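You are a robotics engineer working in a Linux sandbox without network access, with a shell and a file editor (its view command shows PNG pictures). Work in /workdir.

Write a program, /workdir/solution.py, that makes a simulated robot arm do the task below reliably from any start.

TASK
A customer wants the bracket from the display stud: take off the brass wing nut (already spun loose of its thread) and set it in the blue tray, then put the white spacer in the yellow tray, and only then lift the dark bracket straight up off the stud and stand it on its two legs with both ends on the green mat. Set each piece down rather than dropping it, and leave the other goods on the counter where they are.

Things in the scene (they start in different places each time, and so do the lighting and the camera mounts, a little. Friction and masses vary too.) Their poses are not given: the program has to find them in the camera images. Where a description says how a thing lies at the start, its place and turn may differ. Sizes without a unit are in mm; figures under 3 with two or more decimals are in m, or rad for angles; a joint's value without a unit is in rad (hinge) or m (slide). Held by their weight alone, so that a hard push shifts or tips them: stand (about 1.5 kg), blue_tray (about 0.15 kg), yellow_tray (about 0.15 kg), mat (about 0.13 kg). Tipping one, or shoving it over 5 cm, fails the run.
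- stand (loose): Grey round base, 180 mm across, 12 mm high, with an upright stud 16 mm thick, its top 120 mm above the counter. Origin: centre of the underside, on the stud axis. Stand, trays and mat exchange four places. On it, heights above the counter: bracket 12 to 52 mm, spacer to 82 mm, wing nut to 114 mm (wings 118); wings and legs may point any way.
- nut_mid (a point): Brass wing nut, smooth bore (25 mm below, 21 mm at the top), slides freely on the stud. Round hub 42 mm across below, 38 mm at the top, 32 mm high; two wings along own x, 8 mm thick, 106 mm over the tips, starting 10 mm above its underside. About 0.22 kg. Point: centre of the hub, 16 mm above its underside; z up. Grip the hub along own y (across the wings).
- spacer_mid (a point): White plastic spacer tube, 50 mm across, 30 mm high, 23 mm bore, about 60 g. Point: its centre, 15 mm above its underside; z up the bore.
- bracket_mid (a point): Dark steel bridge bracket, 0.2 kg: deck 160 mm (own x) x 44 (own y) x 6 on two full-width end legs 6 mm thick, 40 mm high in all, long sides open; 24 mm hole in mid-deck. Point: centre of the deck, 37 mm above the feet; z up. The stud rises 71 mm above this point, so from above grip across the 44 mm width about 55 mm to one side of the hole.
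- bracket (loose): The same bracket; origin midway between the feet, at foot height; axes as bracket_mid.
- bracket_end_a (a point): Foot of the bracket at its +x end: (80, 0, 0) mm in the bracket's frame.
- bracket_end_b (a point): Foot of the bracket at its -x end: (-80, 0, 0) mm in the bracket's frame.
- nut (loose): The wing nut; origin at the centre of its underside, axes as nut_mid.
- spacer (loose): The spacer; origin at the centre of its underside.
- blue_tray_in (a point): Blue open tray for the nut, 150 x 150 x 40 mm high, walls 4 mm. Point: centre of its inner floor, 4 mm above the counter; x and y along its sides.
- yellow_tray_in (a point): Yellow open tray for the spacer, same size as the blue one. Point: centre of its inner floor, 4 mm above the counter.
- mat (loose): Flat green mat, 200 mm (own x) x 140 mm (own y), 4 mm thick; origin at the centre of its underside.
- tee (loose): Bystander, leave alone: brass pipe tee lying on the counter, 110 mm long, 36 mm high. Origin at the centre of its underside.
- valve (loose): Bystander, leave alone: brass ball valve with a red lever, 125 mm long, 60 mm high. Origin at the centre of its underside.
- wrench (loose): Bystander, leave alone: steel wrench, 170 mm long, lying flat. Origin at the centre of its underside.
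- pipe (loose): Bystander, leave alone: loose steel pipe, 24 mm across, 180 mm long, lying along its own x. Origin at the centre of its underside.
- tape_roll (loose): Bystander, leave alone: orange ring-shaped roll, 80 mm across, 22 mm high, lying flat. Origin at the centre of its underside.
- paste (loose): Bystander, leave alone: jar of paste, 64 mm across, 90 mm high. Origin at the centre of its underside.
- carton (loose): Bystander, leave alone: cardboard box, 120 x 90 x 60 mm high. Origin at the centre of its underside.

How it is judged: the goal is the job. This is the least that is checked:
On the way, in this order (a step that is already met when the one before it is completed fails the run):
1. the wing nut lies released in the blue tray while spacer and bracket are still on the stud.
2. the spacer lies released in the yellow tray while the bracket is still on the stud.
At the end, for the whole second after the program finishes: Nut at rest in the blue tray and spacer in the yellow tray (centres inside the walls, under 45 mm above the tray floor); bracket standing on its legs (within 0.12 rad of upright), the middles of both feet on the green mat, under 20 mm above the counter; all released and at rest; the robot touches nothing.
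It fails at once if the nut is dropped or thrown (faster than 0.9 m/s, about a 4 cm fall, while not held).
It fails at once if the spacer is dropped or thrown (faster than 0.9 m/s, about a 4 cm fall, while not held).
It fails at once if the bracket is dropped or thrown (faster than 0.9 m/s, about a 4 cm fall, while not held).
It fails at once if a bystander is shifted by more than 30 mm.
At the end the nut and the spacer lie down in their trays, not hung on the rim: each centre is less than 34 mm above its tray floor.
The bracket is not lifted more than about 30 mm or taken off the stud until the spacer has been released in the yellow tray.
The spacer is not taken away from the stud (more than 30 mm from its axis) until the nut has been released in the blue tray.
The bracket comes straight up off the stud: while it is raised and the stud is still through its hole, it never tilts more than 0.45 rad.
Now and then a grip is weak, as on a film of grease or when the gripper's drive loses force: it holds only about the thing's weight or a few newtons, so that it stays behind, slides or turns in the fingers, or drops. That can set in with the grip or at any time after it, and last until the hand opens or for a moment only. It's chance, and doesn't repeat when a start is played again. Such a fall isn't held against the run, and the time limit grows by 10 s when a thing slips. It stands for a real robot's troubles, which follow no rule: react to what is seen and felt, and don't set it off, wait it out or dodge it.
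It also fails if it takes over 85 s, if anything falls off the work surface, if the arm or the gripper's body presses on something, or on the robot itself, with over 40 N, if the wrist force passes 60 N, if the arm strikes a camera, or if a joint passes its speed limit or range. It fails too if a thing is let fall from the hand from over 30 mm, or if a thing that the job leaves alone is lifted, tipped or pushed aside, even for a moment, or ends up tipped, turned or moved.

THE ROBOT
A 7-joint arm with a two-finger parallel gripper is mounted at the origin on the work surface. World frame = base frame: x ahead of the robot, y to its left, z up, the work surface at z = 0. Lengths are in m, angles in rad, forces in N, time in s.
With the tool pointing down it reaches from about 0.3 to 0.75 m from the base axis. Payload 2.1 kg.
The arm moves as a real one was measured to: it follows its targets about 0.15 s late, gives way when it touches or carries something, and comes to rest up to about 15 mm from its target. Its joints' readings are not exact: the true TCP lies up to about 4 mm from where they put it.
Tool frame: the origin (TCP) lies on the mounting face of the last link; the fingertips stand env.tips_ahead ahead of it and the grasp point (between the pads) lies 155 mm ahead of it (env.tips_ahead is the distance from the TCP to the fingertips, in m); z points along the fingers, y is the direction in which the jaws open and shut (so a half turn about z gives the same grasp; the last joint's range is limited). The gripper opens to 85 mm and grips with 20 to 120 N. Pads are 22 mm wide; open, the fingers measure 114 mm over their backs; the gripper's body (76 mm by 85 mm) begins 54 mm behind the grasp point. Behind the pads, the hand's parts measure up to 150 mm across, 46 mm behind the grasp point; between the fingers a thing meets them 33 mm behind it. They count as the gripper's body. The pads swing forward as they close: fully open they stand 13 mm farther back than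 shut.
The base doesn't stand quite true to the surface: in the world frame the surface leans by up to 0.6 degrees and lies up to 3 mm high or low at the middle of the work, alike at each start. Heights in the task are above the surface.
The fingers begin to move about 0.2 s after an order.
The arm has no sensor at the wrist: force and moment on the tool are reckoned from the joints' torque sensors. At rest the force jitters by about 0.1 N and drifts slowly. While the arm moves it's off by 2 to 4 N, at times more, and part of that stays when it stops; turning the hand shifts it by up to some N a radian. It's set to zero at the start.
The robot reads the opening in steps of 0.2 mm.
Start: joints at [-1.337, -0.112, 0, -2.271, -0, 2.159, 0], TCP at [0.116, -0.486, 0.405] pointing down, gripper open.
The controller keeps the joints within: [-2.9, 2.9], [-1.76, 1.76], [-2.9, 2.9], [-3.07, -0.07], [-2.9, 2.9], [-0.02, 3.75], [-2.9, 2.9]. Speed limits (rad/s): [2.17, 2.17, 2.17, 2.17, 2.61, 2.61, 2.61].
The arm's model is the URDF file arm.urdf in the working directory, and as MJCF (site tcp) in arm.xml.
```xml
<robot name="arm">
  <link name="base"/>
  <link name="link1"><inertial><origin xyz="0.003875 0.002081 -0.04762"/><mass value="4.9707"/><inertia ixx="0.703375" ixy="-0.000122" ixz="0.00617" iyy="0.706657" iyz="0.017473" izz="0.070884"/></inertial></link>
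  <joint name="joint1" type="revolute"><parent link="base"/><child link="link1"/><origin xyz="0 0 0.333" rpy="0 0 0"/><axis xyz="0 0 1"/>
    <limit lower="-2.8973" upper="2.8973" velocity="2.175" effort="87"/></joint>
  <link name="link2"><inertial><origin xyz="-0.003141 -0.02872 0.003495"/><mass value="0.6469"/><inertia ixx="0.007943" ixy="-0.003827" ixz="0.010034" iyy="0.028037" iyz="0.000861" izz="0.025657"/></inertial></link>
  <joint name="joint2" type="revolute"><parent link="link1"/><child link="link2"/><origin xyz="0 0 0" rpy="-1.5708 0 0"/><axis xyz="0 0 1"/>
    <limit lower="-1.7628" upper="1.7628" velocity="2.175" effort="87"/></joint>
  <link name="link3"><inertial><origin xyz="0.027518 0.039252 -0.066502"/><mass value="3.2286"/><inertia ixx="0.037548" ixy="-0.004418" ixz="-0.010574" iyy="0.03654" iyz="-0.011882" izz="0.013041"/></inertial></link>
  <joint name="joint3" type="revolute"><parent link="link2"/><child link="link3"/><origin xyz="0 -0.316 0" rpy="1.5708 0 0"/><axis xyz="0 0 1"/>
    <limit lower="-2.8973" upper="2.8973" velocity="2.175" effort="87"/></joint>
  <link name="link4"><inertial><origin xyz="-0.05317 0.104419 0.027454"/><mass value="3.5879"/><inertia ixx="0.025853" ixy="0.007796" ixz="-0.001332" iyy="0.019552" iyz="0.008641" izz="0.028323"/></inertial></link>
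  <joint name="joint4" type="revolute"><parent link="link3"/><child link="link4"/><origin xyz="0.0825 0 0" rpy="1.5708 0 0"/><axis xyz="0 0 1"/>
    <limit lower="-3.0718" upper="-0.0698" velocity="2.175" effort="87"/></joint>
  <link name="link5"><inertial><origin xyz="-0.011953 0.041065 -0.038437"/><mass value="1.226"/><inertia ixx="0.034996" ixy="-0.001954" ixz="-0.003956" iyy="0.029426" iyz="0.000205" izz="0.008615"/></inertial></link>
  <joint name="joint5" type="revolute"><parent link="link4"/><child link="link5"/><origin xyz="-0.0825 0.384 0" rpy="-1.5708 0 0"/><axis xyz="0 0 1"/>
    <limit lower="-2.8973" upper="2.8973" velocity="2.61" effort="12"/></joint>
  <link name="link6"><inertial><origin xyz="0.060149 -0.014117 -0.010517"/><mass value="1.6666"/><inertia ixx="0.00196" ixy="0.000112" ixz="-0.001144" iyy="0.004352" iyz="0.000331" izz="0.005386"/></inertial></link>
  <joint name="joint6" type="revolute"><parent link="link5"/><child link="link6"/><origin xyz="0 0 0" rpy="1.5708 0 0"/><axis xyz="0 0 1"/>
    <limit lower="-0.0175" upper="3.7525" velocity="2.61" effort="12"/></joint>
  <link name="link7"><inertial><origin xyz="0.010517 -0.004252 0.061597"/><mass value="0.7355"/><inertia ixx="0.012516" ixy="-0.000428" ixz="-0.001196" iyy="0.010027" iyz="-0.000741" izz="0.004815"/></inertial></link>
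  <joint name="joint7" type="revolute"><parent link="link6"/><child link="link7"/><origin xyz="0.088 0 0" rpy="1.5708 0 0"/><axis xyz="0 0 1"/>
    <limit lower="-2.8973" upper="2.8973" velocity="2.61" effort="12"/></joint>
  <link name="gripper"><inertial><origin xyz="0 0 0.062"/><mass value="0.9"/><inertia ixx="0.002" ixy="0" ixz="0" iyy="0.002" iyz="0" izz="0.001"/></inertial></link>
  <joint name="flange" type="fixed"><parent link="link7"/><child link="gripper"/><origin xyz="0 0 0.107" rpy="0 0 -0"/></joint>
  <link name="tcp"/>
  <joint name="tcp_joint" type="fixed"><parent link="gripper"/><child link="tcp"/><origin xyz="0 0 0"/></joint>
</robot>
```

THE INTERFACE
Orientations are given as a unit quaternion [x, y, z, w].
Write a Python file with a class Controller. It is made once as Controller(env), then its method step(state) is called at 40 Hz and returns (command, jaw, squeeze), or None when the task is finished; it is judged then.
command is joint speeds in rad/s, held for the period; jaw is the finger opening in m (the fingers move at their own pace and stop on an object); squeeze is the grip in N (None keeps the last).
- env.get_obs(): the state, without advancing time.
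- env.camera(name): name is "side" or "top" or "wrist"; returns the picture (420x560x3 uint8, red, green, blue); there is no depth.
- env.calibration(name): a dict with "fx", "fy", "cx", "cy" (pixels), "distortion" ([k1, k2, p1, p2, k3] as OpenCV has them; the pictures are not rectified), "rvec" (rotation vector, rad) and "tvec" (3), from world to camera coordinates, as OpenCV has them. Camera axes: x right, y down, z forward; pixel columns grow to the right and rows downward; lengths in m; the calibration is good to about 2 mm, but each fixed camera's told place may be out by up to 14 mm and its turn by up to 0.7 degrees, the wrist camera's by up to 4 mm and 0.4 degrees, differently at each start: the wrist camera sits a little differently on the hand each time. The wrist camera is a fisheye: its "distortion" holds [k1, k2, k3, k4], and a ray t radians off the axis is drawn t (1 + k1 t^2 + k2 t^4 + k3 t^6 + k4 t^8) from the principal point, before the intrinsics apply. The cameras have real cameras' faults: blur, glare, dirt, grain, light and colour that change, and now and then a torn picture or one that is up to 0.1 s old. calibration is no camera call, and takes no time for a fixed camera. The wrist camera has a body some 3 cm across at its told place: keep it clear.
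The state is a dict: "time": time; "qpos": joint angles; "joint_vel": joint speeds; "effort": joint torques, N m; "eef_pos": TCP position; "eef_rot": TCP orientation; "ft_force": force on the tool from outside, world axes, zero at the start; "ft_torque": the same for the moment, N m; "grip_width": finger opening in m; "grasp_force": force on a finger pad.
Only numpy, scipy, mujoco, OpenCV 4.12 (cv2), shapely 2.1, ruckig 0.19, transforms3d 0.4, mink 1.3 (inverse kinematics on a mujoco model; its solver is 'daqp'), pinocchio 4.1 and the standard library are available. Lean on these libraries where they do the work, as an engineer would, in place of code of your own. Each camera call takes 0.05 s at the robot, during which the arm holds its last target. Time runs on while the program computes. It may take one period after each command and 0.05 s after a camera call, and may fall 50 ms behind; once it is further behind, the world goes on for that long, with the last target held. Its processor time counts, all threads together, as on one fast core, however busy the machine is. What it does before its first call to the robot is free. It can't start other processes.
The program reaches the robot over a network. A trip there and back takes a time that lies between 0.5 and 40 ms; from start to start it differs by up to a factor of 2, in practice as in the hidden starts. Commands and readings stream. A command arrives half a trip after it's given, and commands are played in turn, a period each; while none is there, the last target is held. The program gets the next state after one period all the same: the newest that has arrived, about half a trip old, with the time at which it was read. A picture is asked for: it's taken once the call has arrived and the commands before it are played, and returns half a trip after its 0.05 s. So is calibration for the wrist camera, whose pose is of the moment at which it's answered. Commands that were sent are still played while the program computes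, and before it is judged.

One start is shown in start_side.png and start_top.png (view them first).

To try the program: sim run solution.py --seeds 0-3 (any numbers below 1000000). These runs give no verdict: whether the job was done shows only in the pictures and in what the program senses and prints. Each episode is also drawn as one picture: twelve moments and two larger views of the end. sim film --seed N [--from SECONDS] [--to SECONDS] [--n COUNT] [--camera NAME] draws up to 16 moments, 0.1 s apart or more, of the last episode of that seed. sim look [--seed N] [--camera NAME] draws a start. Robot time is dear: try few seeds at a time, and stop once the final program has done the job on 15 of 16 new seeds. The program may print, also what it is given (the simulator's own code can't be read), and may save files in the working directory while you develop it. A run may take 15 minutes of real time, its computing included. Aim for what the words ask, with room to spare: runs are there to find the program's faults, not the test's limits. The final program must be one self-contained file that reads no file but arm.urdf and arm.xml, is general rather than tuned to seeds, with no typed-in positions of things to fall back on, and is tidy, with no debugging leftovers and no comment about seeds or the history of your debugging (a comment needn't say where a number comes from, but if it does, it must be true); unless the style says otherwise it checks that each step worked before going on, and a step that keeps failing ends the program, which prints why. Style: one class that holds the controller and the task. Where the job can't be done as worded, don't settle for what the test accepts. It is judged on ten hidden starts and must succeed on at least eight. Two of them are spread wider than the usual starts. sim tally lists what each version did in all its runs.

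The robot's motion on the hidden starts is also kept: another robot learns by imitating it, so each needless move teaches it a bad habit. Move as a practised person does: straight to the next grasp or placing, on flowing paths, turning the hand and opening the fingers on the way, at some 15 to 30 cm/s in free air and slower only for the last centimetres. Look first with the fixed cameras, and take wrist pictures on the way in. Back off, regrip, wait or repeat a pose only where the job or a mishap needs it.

View /workdir/start_side.png

View /workdir/start_top.png

```bash
cd /workdir; ls -la; cat arm.xml; sim --help; nproc; free -g; python -V
```

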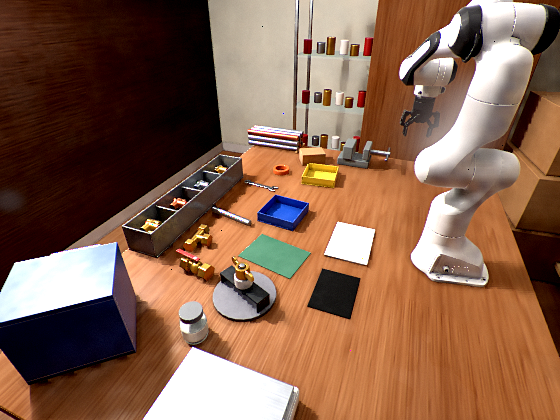

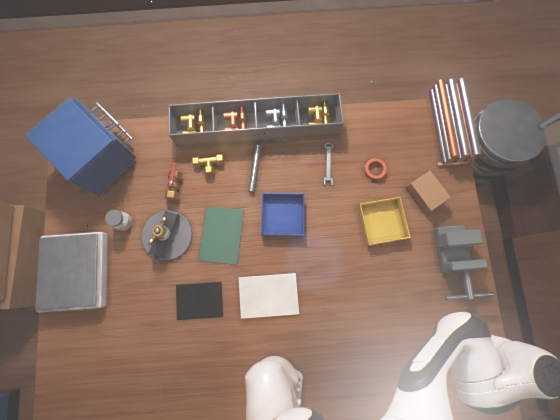

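```text
total 616
drwxr-xr-x  3 agent agent   4096 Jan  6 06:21 .
drwxr-xr-x 23 root  root    4096 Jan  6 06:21 ..
-rw-r--r--  1 agent agent   3558 Jan  1  1970 arm.urdf
-rw-r--r--  1 agent agent   2530 Jan  1  1970 arm.xml
drwxr-xr-x  2 agent agent   4096 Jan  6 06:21 pics
-rw-r--r--  1 agent agent 360112 Jan  1  1970 start_side.png
-rw-r--r--  1 agent agent 248534 Jan  1  1970 start_top.png
<mujoco model="arm">
  <compiler angle="radian" eulerseq="XYZ"/>
  <worldbody>
    <body name="link1" pos="0 0 0.333" euler="0 0 0">
      <joint name="joint1" axis="0 0 1" range="-2.8973 2.8973" armature="0.135"/>
      <inertial pos="0.003875 0.002081 -0.04762" mass="4.9707" fullinertia="0.703375 0.706657 0.070884 -0.000122 0.00617 0.017473"/>
      <body name="link2" pos="0 0 0" euler="-1.5708 0 0">
        <joint name="joint2" axis="0 0 1" range="-1.7628 1.7628" armature="0.271"/>
        <inertial pos="-0.003141 -0.02872 0.003495" mass="0.6469" fullinertia="0.007943 0.028037 0.025657 -0.003827 0.010034 0.000861"/>
        <body name="link3" pos="0 -0.316 0" euler="1.5708 0 0">
          <joint name="joint3" axis="0 0 1" range="-2.8973 2.8973" armature="0.0984"/>
          <inertial pos="0.027518 0.039252 -0.066502" mass="3.2286" fullinertia="0.037548 0.03654 0.013041 -0.004418 -0.010574 -0.011882"/>
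          <body name="link4" pos="0.0825 0 0" euler="1.5708 0 0">
            <joint name="joint4" axis="0 0 1" range="-3.0718 -0.0698" armature="0.0771"/>
            <inertial pos="-0.05317 0.104419 0.027454" mass="3.5879" fullinertia="0.025853 0.019552 0.028323 0.007796 -0.001332 0.008641"/>
            <body name="link5" pos="-0.0825 0.384 0" euler="-1.5708 0 0">
              <joint name="joint5" axis="0 0 1" range="-2.8973 2.8973" armature="0.0378"/>
              <inertial pos="-0.011953 0.041065 -0.038437" mass="1.226" fullinertia="0.034996 0.029426 0.008615 -0.001954 -0.003956 0.000205"/>
              <body name="link6" pos="0 0 0" euler="1.5708 0 0">
                <joint name="joint6" axis="0 0 1" range="-0.0175 3.7525" armature="0.0402"/>
                <inertial pos="0.060149 -0.014117 -0.010517" mass="1.6666" fullinertia="0.00196 0.004352 0.005386 0.000112 -0.001144 0.000331"/>
                <body name="link7" pos="0.088 0 0" euler="1.5708 0 0">
                  <joint name="joint7" axis="0 0 1" range="-2.8973 2.8973" armature="0.0228"/>
                  <inertial pos="0.010517 -0.004252 0.061597" mass="0.7355" fullinertia="0.012516 0.010027 0.004815 -0.000428 -0.001196 -0.000741"/>
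                  <body name="gripper" pos="0 0 0.107" euler="0 0 -0">
                    <inertial pos="0 0 0.062" mass="0.9" diaginertia="0.002 0.002 0.001"/>
                    <site name="tcp" pos="0 0 0"/>
                  </body>
                </body>
              </body>
            </body>
          </body>
        </body>
      </body>
    </body>
  </worldbody>
</mujoco>usage: sim [-h] {run,look,film,tally} ...

positional arguments:
  {run,look,film,tally}

options:
  -h, --help            show this help message and exit
4
               total        used        free      shared  buff/cache   available
Mem:               7           0           6           0           0           7
Swap:              0           0           0
Python 3.13.15
```

```bash
cd /workdir; for c in run look film tally; do sim $c --help; done; ls pics; for s in 1 2 3; do sim look --seed $s; done; ls pics; python -c "import matplotlib, PIL; print('ok')"; pip list 2>/dev/null
```

```text
usage: sim run [-h] [--seeds SEEDS] [--film] program

positional arguments:
  program

options:
  -h, --help     show this help message and exit
  --seeds SEEDS
  --film
usage: sim look [-h] [--seed SEED] [--camera CAMERA]

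options:
  -h, --help       show this help message and exit
  --seed SEED
  --camera CAMERA
usage: sim film [-h] [--seed SEED] [--from START] [--to STOP] [--n N]
                [--camera CAMERA]

options:
  -h, --help       show this help message and exit
  --seed SEED
  --from START
  --to STOP
  --n N
  --camera CAMERA
usage: sim tally [-h] [program]

positional arguments:
  program

options:
  -h, --help  show this help message and exit
picture: /workdir/pics/look_1.png
picture: /workdir/pics/look_2.png
picture: /workdir/pics/look_3.png
look_1.png
look_2.png
look_3.png
Traceback (most recent call last):
  File "<string>", line 1, in <module>
    import matplotlib, PIL; print('ok')
    ^^^^^^^^^^^^^^^^^^^^^^
ModuleNotFoundError: No module named 'matplotlib'
```

View /workdir/pics/look_1.png

View /workdir/pics/look_2.png

View /workdir/pics/look_3.png

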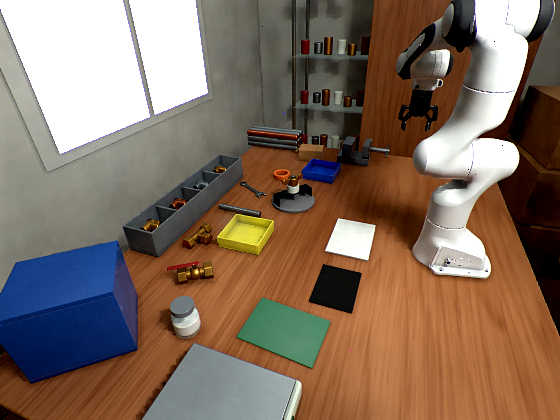

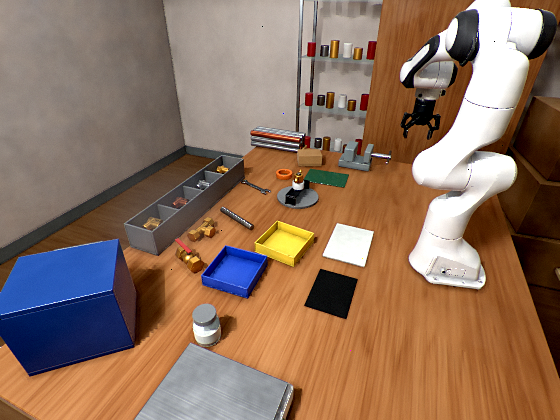

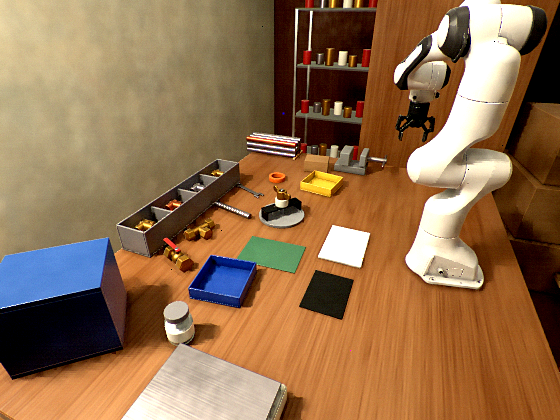

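```bash
cd /workdir; mkdir -p dev data; cat > dev/probe0.py <<'E'
import numpy as np, pickle, time, os, glob
class Controller:
    def __init__(s, env):
        s.env=env
    def step(s, st):
        env=s.env
        d={'st':st}
        for n in ['top','side','wrist']:
            d[n]=[env.camera(n) for _ in range(2)]; d['c'+n]=env.calibration(n)
        print(st); print(env.tips_ahead, [a for a in dir(env) if not a.startswith('_')], os.getcwd())
        for n in ['top','side','wrist']: print(n,d['c'+n])
        print(env.get_obs()['time'])
        k=len(glob.glob('/workdir/data/p0_*'))
        pickle.dump(d,open('/workdir/data/p0_%d_%d.pkl'%(k,int(abs(d['ctop']['tvec'][0])*1e6)),'wb'))
        return None
E
time sim run dev/probe0.py --seeds 0-1; ls data pics
```

```text
seed 0: ran (1.63 s)
  peaks (forces smoothed over 0.04 s; joint_speed as a share of its limit): {'wrist_N': 0.06, 'joint_speed': 0.0}
  printed:
    {'time': 0.0, 'qpos': array([-1.33700122e+00, -1.09957063e-01,  2.43515394e-06, -2.27037213e+00,
           -1.61881636e-07,  2.15935012e+00,  2.27065208e-06]), 'joint_vel': array([-0.00314158, -0.0011192 , -0.00254995, -0.00016683,  0.00146927,
            0.00502146,  0.00054693]), 'effort': array([ -0.12203439, -26.58623169,  -0.19902717,  22.59623308,
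             0.5762347 ,   2.49583744,  -0.03457708]), 'eef_pos': array([ 0.11589407, -0.48663768,  0.40410029]), 'eef_rot': array([ 7.84751847e-01, -6.19809854e-01, -4.17985244e-04, -3.29874060e-04]), 'ft_force': array([0., 0., 0.]), 'ft_torque': array([-0.00153233, -0.00099117, -0.00230487]), 'grasp_force': 0.0, 'grip_width': 0.085314}
    0.1734 ['MotionError', 'calibration', 'camera', 'get_obs', 'tips_ahead'] /workdir
    top {'fx': 344.45250000000004, 'fy': 343.56, 'cx': 272.12375, 'cy': 211.46875, 'distortion': array([-0.05142,  0.05377, -0.00019,  0.00067, -0.01749]), 'rvec': array([ 2.11103534, -2.1380419 ,  0.20489689]), 'tvec': array([-0.01986244,  0.54686868,  1.12450127])}
    side {'fx': 320.88875, 'fy': 320.94125, 'cx': 280.62, 'cy': 202.71, 'distortion': array([-3.283e-02,  3.659e-02, -2.300e-04,  3.000e-05, -1.260e-02]), 'rvec': array([ 0.51545087, -2.54014565,  1.44029563]), 'tvec': array([0.48659687, 0.18332821, 0.99981945])}
    wrist {'fx': 187.17125, 'fy': 187.48625, 'cx': 279.07124999999996, 'cy': 213.595, 'distortion': array([-0.0185 , -0.00688,  0.00147, -0.0001 ]), 'rvec': array([-2.81154184, -0.33229641, -0.05255857]), 'tvec': array([-0.0131176 , -0.51543229,  0.22596649])}
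    0.3333
seed 1: ran (1.63 s)
  peaks (forces smoothed over 0.04 s; joint_speed as a share of its limit): {'wrist_N': 0.06, 'joint_speed': 0.0}
  printed:
    {'time': 0.0, 'qpos': array([-1.33699973e+00, -1.09955692e-01,  3.49067336e-07, -2.27037362e+00,
            2.60675755e-07,  2.15935408e+00, -6.85991733e-07]), 'joint_vel': array([-2.68637570e-03,  3.68497293e-05,  3.38903105e-03,  2.52611851e-03,
            1.86001653e-03,  2.65861195e-03,  1.43875603e-03]), 'effort': array([ -0.11744462, -26.55207947,  -0.18260895,  22.63688749,
             0.60665707,   2.50895429,  -0.03511182]), 'eef_pos': array([ 0.11589383, -0.48663789,  0.40409927]), 'eef_rot': array([ 7.84752512e-01, -6.19809012e-01, -4.17374491e-04, -3.29762581e-04]), 'ft_force': array([0., 0., 0.]), 'ft_torque': array([ 0.00227447, -0.00520389,  0.00153962]), 'grasp_force': 0.0, 'grip_width': 0.085314}
    0.1734 ['MotionError', 'calibration', 'camera', 'get_obs', 'tips_ahead'] /workdir
    top {'fx': 344.45250000000004, 'fy': 343.56, 'cx': 272.12375, 'cy': 211.46875, 'distortion': array([-0.05142,  0.05377, -0.00019,  0.00067, -0.01749]), 'rvec': array([ 2.09429961, -2.13773721,  0.20294572]), 'tvec': array([0.00710686, 0.53073648, 1.1406646 ])}
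    side {'fx': 320.88875, 'fy': 320.94125, 'cx': 280.62, 'cy': 202.71, 'distortion': array([-3.283e-02,  3.659e-02, -2.300e-04,  3.000e-05, -1.260e-02]), 'rvec': array([ 0.45164901, -2.54141042,  1.42474043]), 'tvec': array([0.493504  , 0.16540945, 1.02273895])}
    wrist {'fx': 187.17125, 'fy': 187.48625, 'cx': 279.07124999999996, 'cy': 213.595, 'distortion': array([-0.0185 , -0.00688,  0.00147, -0.0001 ]), 'rvec': array([-2.81154184, -0.33229641, -0.05255857]), 'tvec': array([-0.01311761, -0.51543378,  0.2259723 ])}
    0.3333
2 run
data:
p0_0_7106.pkl
p0_1_19862.pkl

pics:
look_1.png
look_2.png
look_3.png

real	0m19.582s
user	0m0.056s
sys	0m0.031s
```

```bash
cd /workdir; cat > dev/v0.py <<'E'
import pickle,glob,cv2,numpy as np
from scipy.spatial.transform import Rotation as R
np.set_printoptions(precision=4,suppress=True)
rows=[]
for f in sorted(glob.glob('data/p0_*')):
    d=pickle.load(open(f,'rb'))
    rows.append(np.hstack([d[n][0] for n in ['top','side','wrist']]))
    for n in ['top','side','wrist']:
        c=d['c'+n]; Rc=R.from_rotvec(c['rvec']).as_matrix(); p=-Rc.T@c['tvec']; print(n,p,Rc[2])
    Rt=R.from_quat(d['st']['eef_rot']).as_matrix()
    print(Rt.T@(p-d['st']['eef_pos']), '\n', Rt.T@Rc.T)
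cv2.imwrite('pics/a.png',np.vstack(rows)[...,::-1])
E
python dev/v0.py
```

View /workdir/pics/a.png

```text
top [ 0.2983 -0.0072  1.2222] [ 0.1949  0.0029 -0.9808]
side [0.17   0.9077 0.6812] [ 0.3122 -0.7959 -0.5187]
wrist [ 0.1109 -0.4065  0.3734] [ 0.0718 -0.2986 -0.9517]
[-0.0791 -0.0137  0.0308] 
 [[-0.0015  0.9513  0.3082]
 [-1.     -0.0014 -0.0006]
 [-0.0002 -0.3082  0.9513]]
top [ 0.3266 -0.0206  1.207 ] [ 0.187  -0.0053 -0.9823]
side [0.1706 0.8939 0.6648] [ 0.3179 -0.7952 -0.5163]
wrist [ 0.1109 -0.4065  0.3734] [ 0.0718 -0.2986 -0.9517]
[-0.0791 -0.0137  0.0308] 
 [[-0.0015  0.9513  0.3082]
 [-1.     -0.0014 -0.0006]
 [-0.0002 -0.3082  0.9513]]
```

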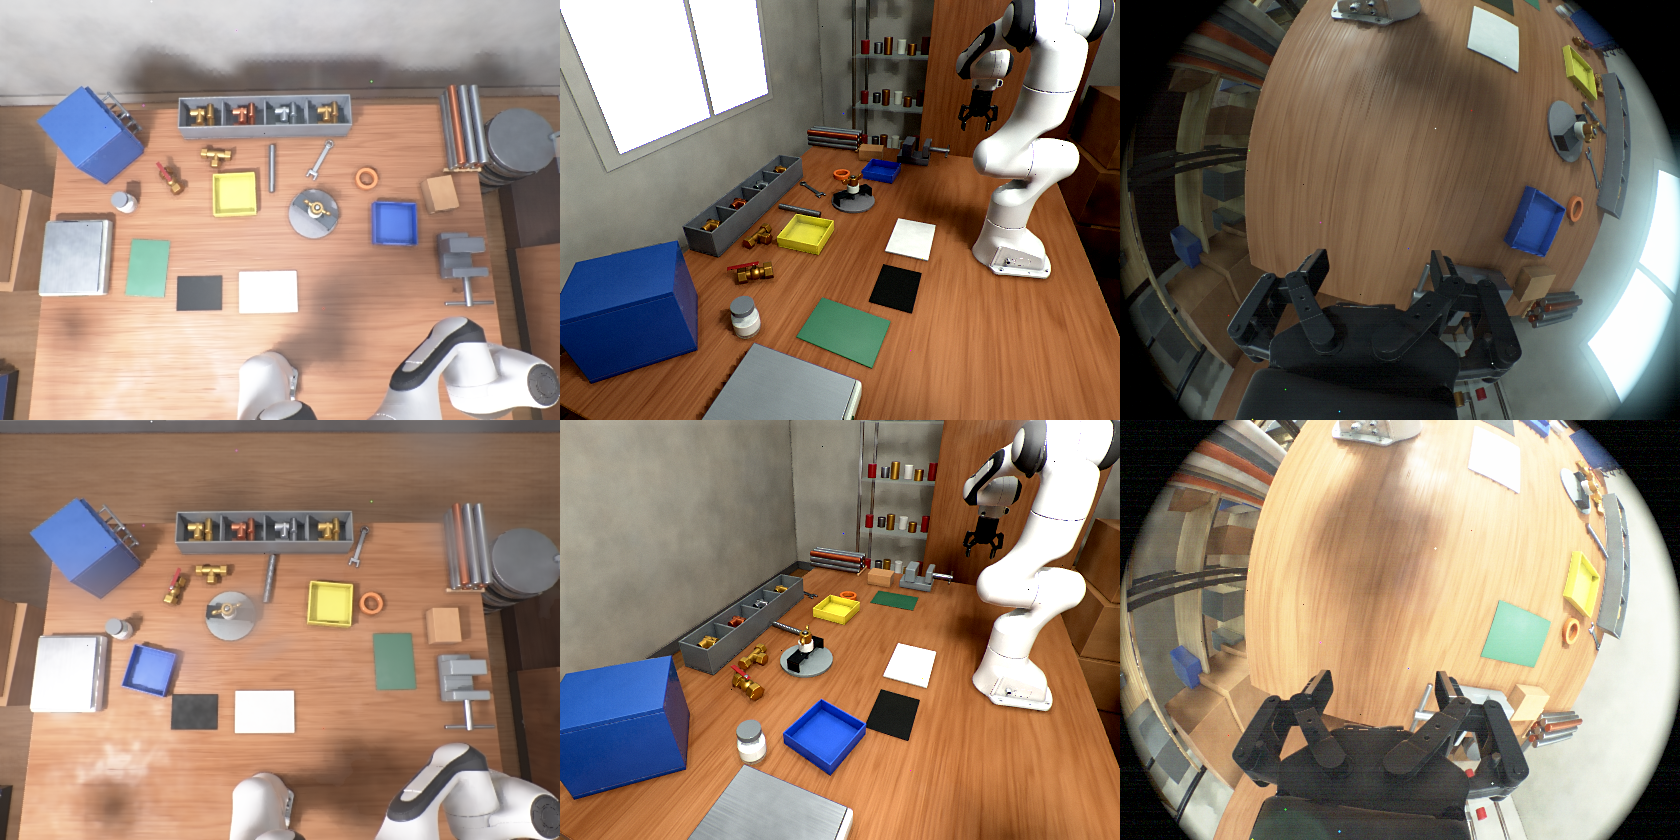

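```bash
cd /workdir; mv data/p0_0_7106.pkl data/s1.pkl; mv data/p0_1_19862.pkl data/s0.pkl
cat > dev/probe0.py <<'E'
import numpy as np, pickle
class Controller:
    def __init__(s, env):
        s.env=env
    def step(s, st):
        env=s.env
        d={'st':st}
        for n in ['top','side','wrist']:
            d[n]=[env.camera(n) for _ in range(2)]; d['c'+n]=env.calibration(n)
        f='/workdir/data/t_%d.pkl'%int(abs(d['ctop']['tvec'][0])*1e8)
        pickle.dump(d,open(f,'wb')); print('FILE',f)
        return None
E
cat > dev/ren.py <<'E'
import sys,re,os
seed=None
for l in sys.stdin:
    m=re.match(r'seed (\d+)',l)
    if m: seed=m.group(1)
    m=re.search(r'FILE (\S+)',l)
    if m: os.rename(m.group(1),'/workdir/data/%s%s.pkl'%(sys.argv[1],seed))
    else: print(l,end='')
E
time sim run dev/probe0.py --seeds 2-15 | python dev/ren.py s | grep seed
python - <<'E'
import pickle,cv2,numpy as np
ims=[pickle.load(open(f'data/s{i}.pkl','rb'))['top'][0][60:340,40:520] for i in range(16)]
cv2.imwrite('pics/a.png',np.vstack([np.hstack(ims[i*4:i*4+4]) for i in range(4)])[...,::-1])
ims=[pickle.load(open(f'data/s{i}.pkl','rb'))['wrist'][0][140:420,40:520] for i in range(16)]
cv2.imwrite('pics/b.png',np.vstack([np.hstack(ims[i*4:i*4+4]) for i in range(4)])[...,::-1])
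E
```

View /workdir/pics/a.png

View /workdir/pics/b.png

```text
seed 2: ran (1.65 s)
seed 3: ran (1.65 s)
seed 4: ran (1.64 s)
seed 5: ran (1.63 s)
seed 6: ran (1.62 s)
seed 7: ran (1.64 s)
seed 8: ran (1.65 s)
seed 9: ran (1.64 s)
seed 10: ran (1.64 s)
seed 11: ran (1.65 s)
seed 12: ran (1.64 s)
seed 13: ran (1.64 s)
seed 14: ran (1.63 s)
seed 15: ran (1.64 s)

real	1m30.254s
user	0m0.133s
sys	0m0.028s
```

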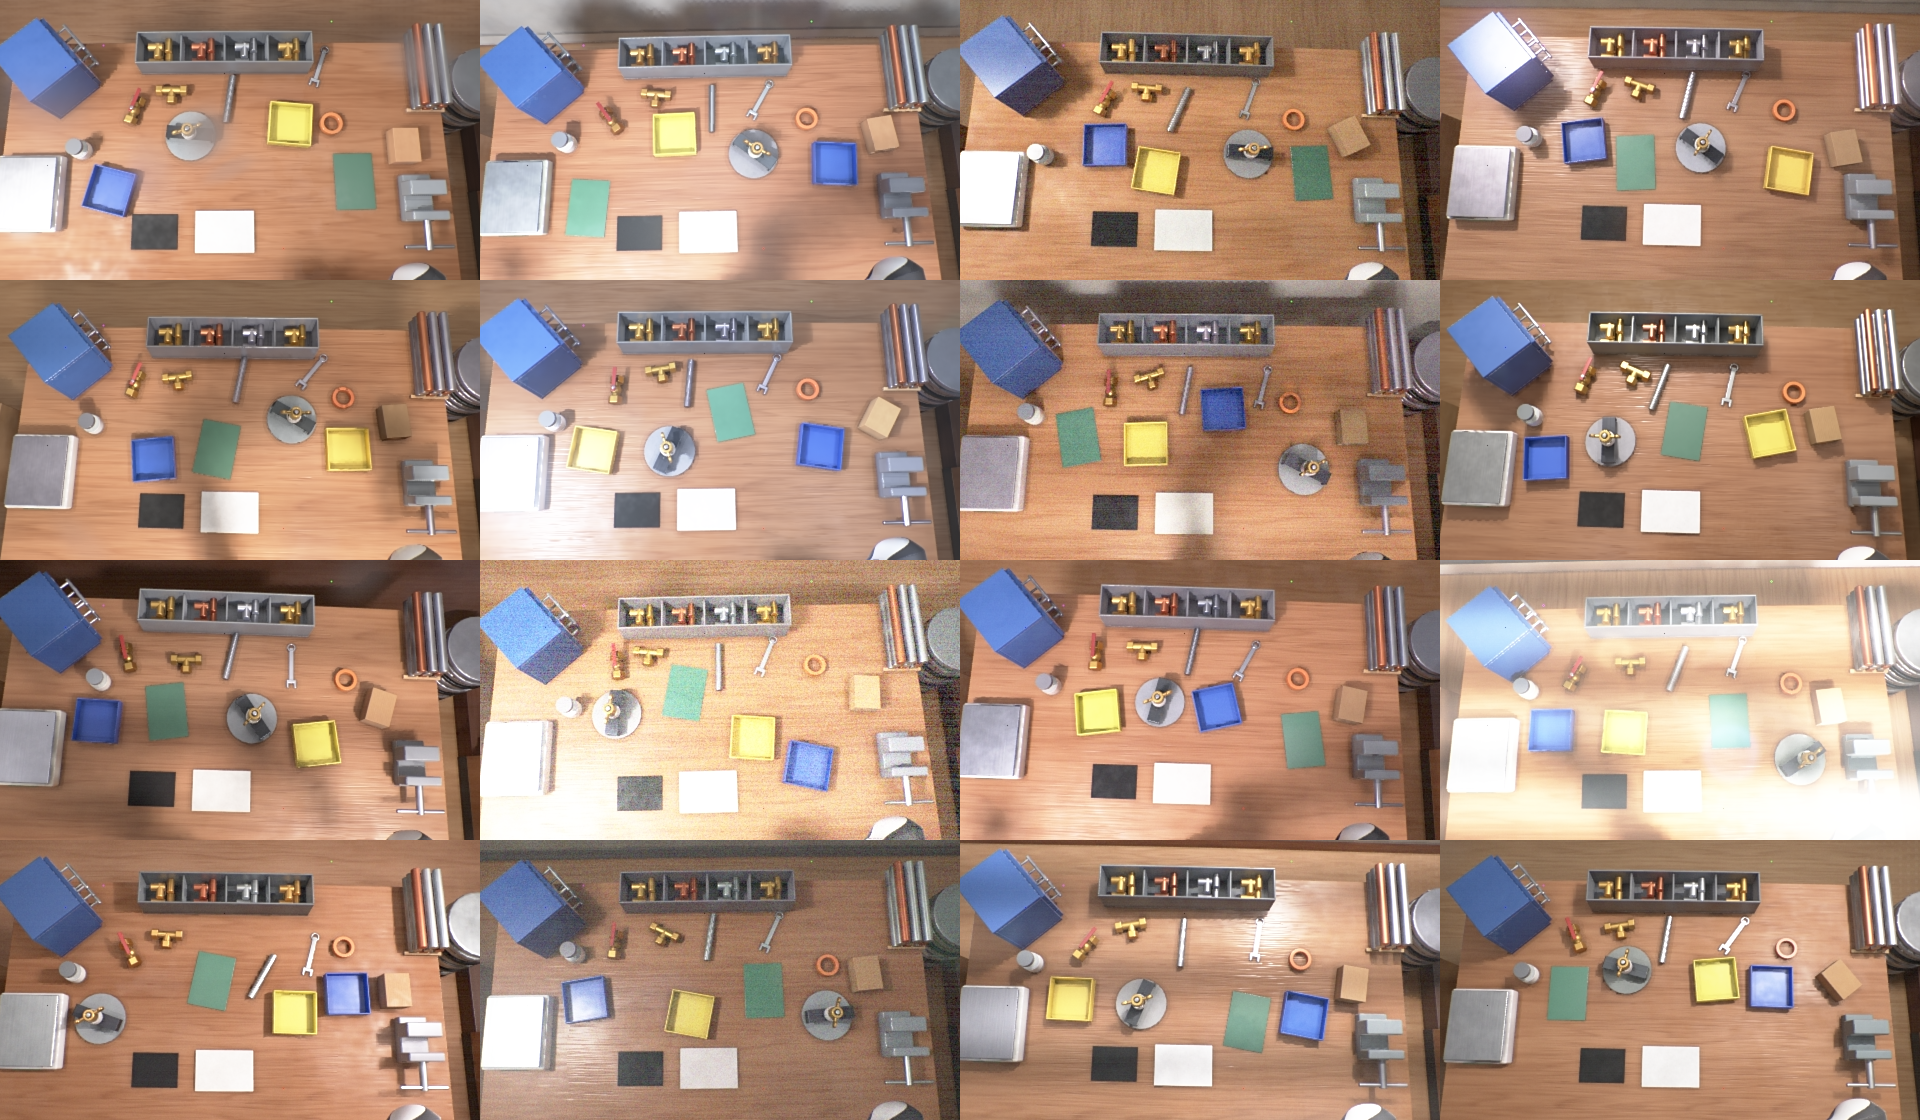

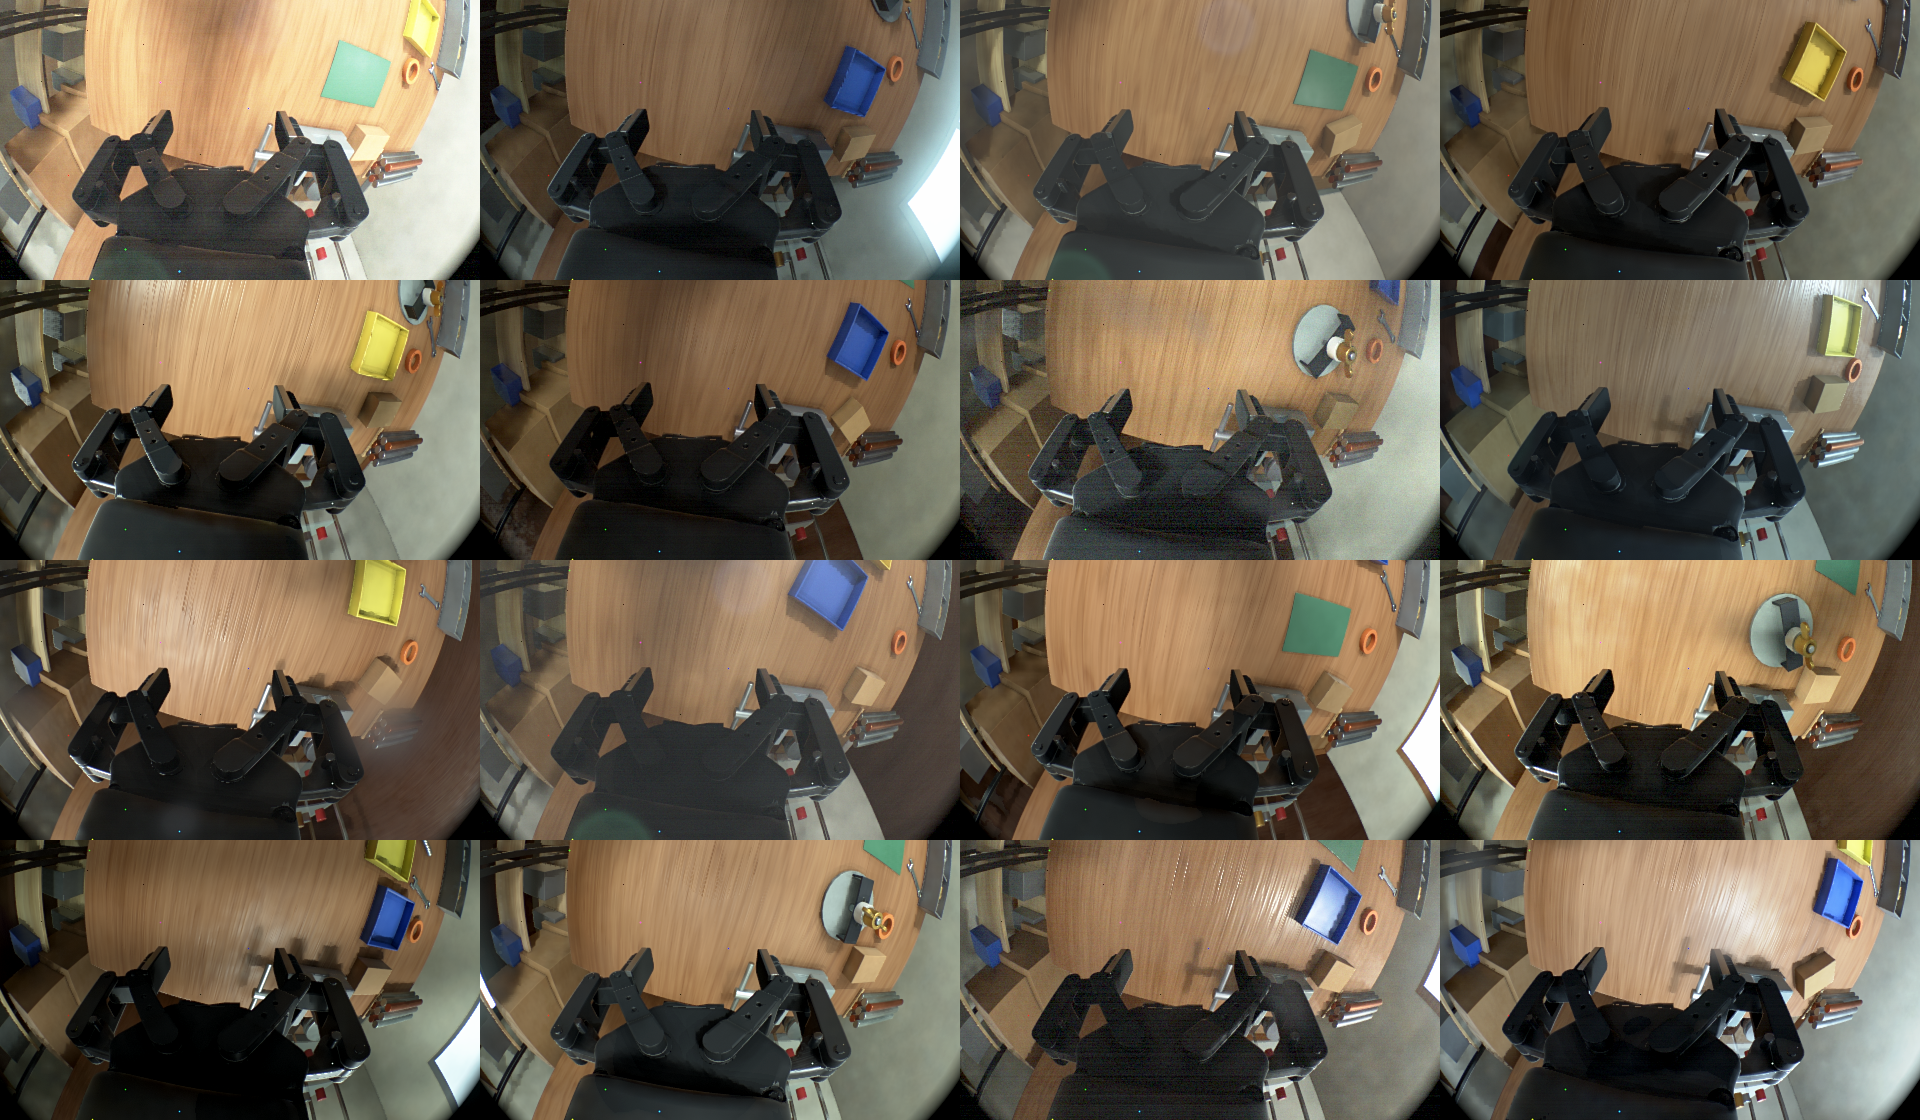

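```bash
cd /workdir; cat > dev/c1.py <<'E'
import pickle,cv2,numpy as np,time
from scipy.spatial.transform import Rotation as R
def proj(c,P):
    Rc=R.from_rotvec(c['rvec']).as_matrix(); X=P@Rc.T+c['tvec']
    x=X[...,0]/X[...,2]; y=X[...,1]/X[...,2]; k1,k2,p1,p2,k3=c['distortion']; r2=np.minimum(x*x+y*y,2)
    f=1+r2*(k1+r2*(k2+r2*k3))
    return np.stack([c['fx']*(x*f+2*p1*x*y+p2*(r2+2*x*x))+c['cx'],c['fy']*(y*f+p1*(r2+2*y*y)+2*p2*x*y)+c['cy']],-1)
xs=np.arange(0.85,0.15,-0.005); ys=np.arange(0.7,-0.7,-0.005)
def rect(im,c,z):
    X,Y=np.meshgrid(xs,ys,indexing='ij'); uv=proj(c,np.stack([X,Y,X*0+z],-1)).astype(np.float32)
    return cv2.remap(im,uv,None,cv2.INTER_LINEAR)
rows=[]
for i in range(16):
    d=pickle.load(open(f'data/s{i}.pkl','rb'))
    rows.append(np.hstack([rect(d[n][0],d['c'+n],0.012) for n in ['top','side']]))
cv2.imwrite('pics/a.png',np.hstack([np.vstack(rows[:8]),np.vstack(rows[8:])])[...,::-1])
E
python dev/c1.py
```

View /workdir/pics/a.png

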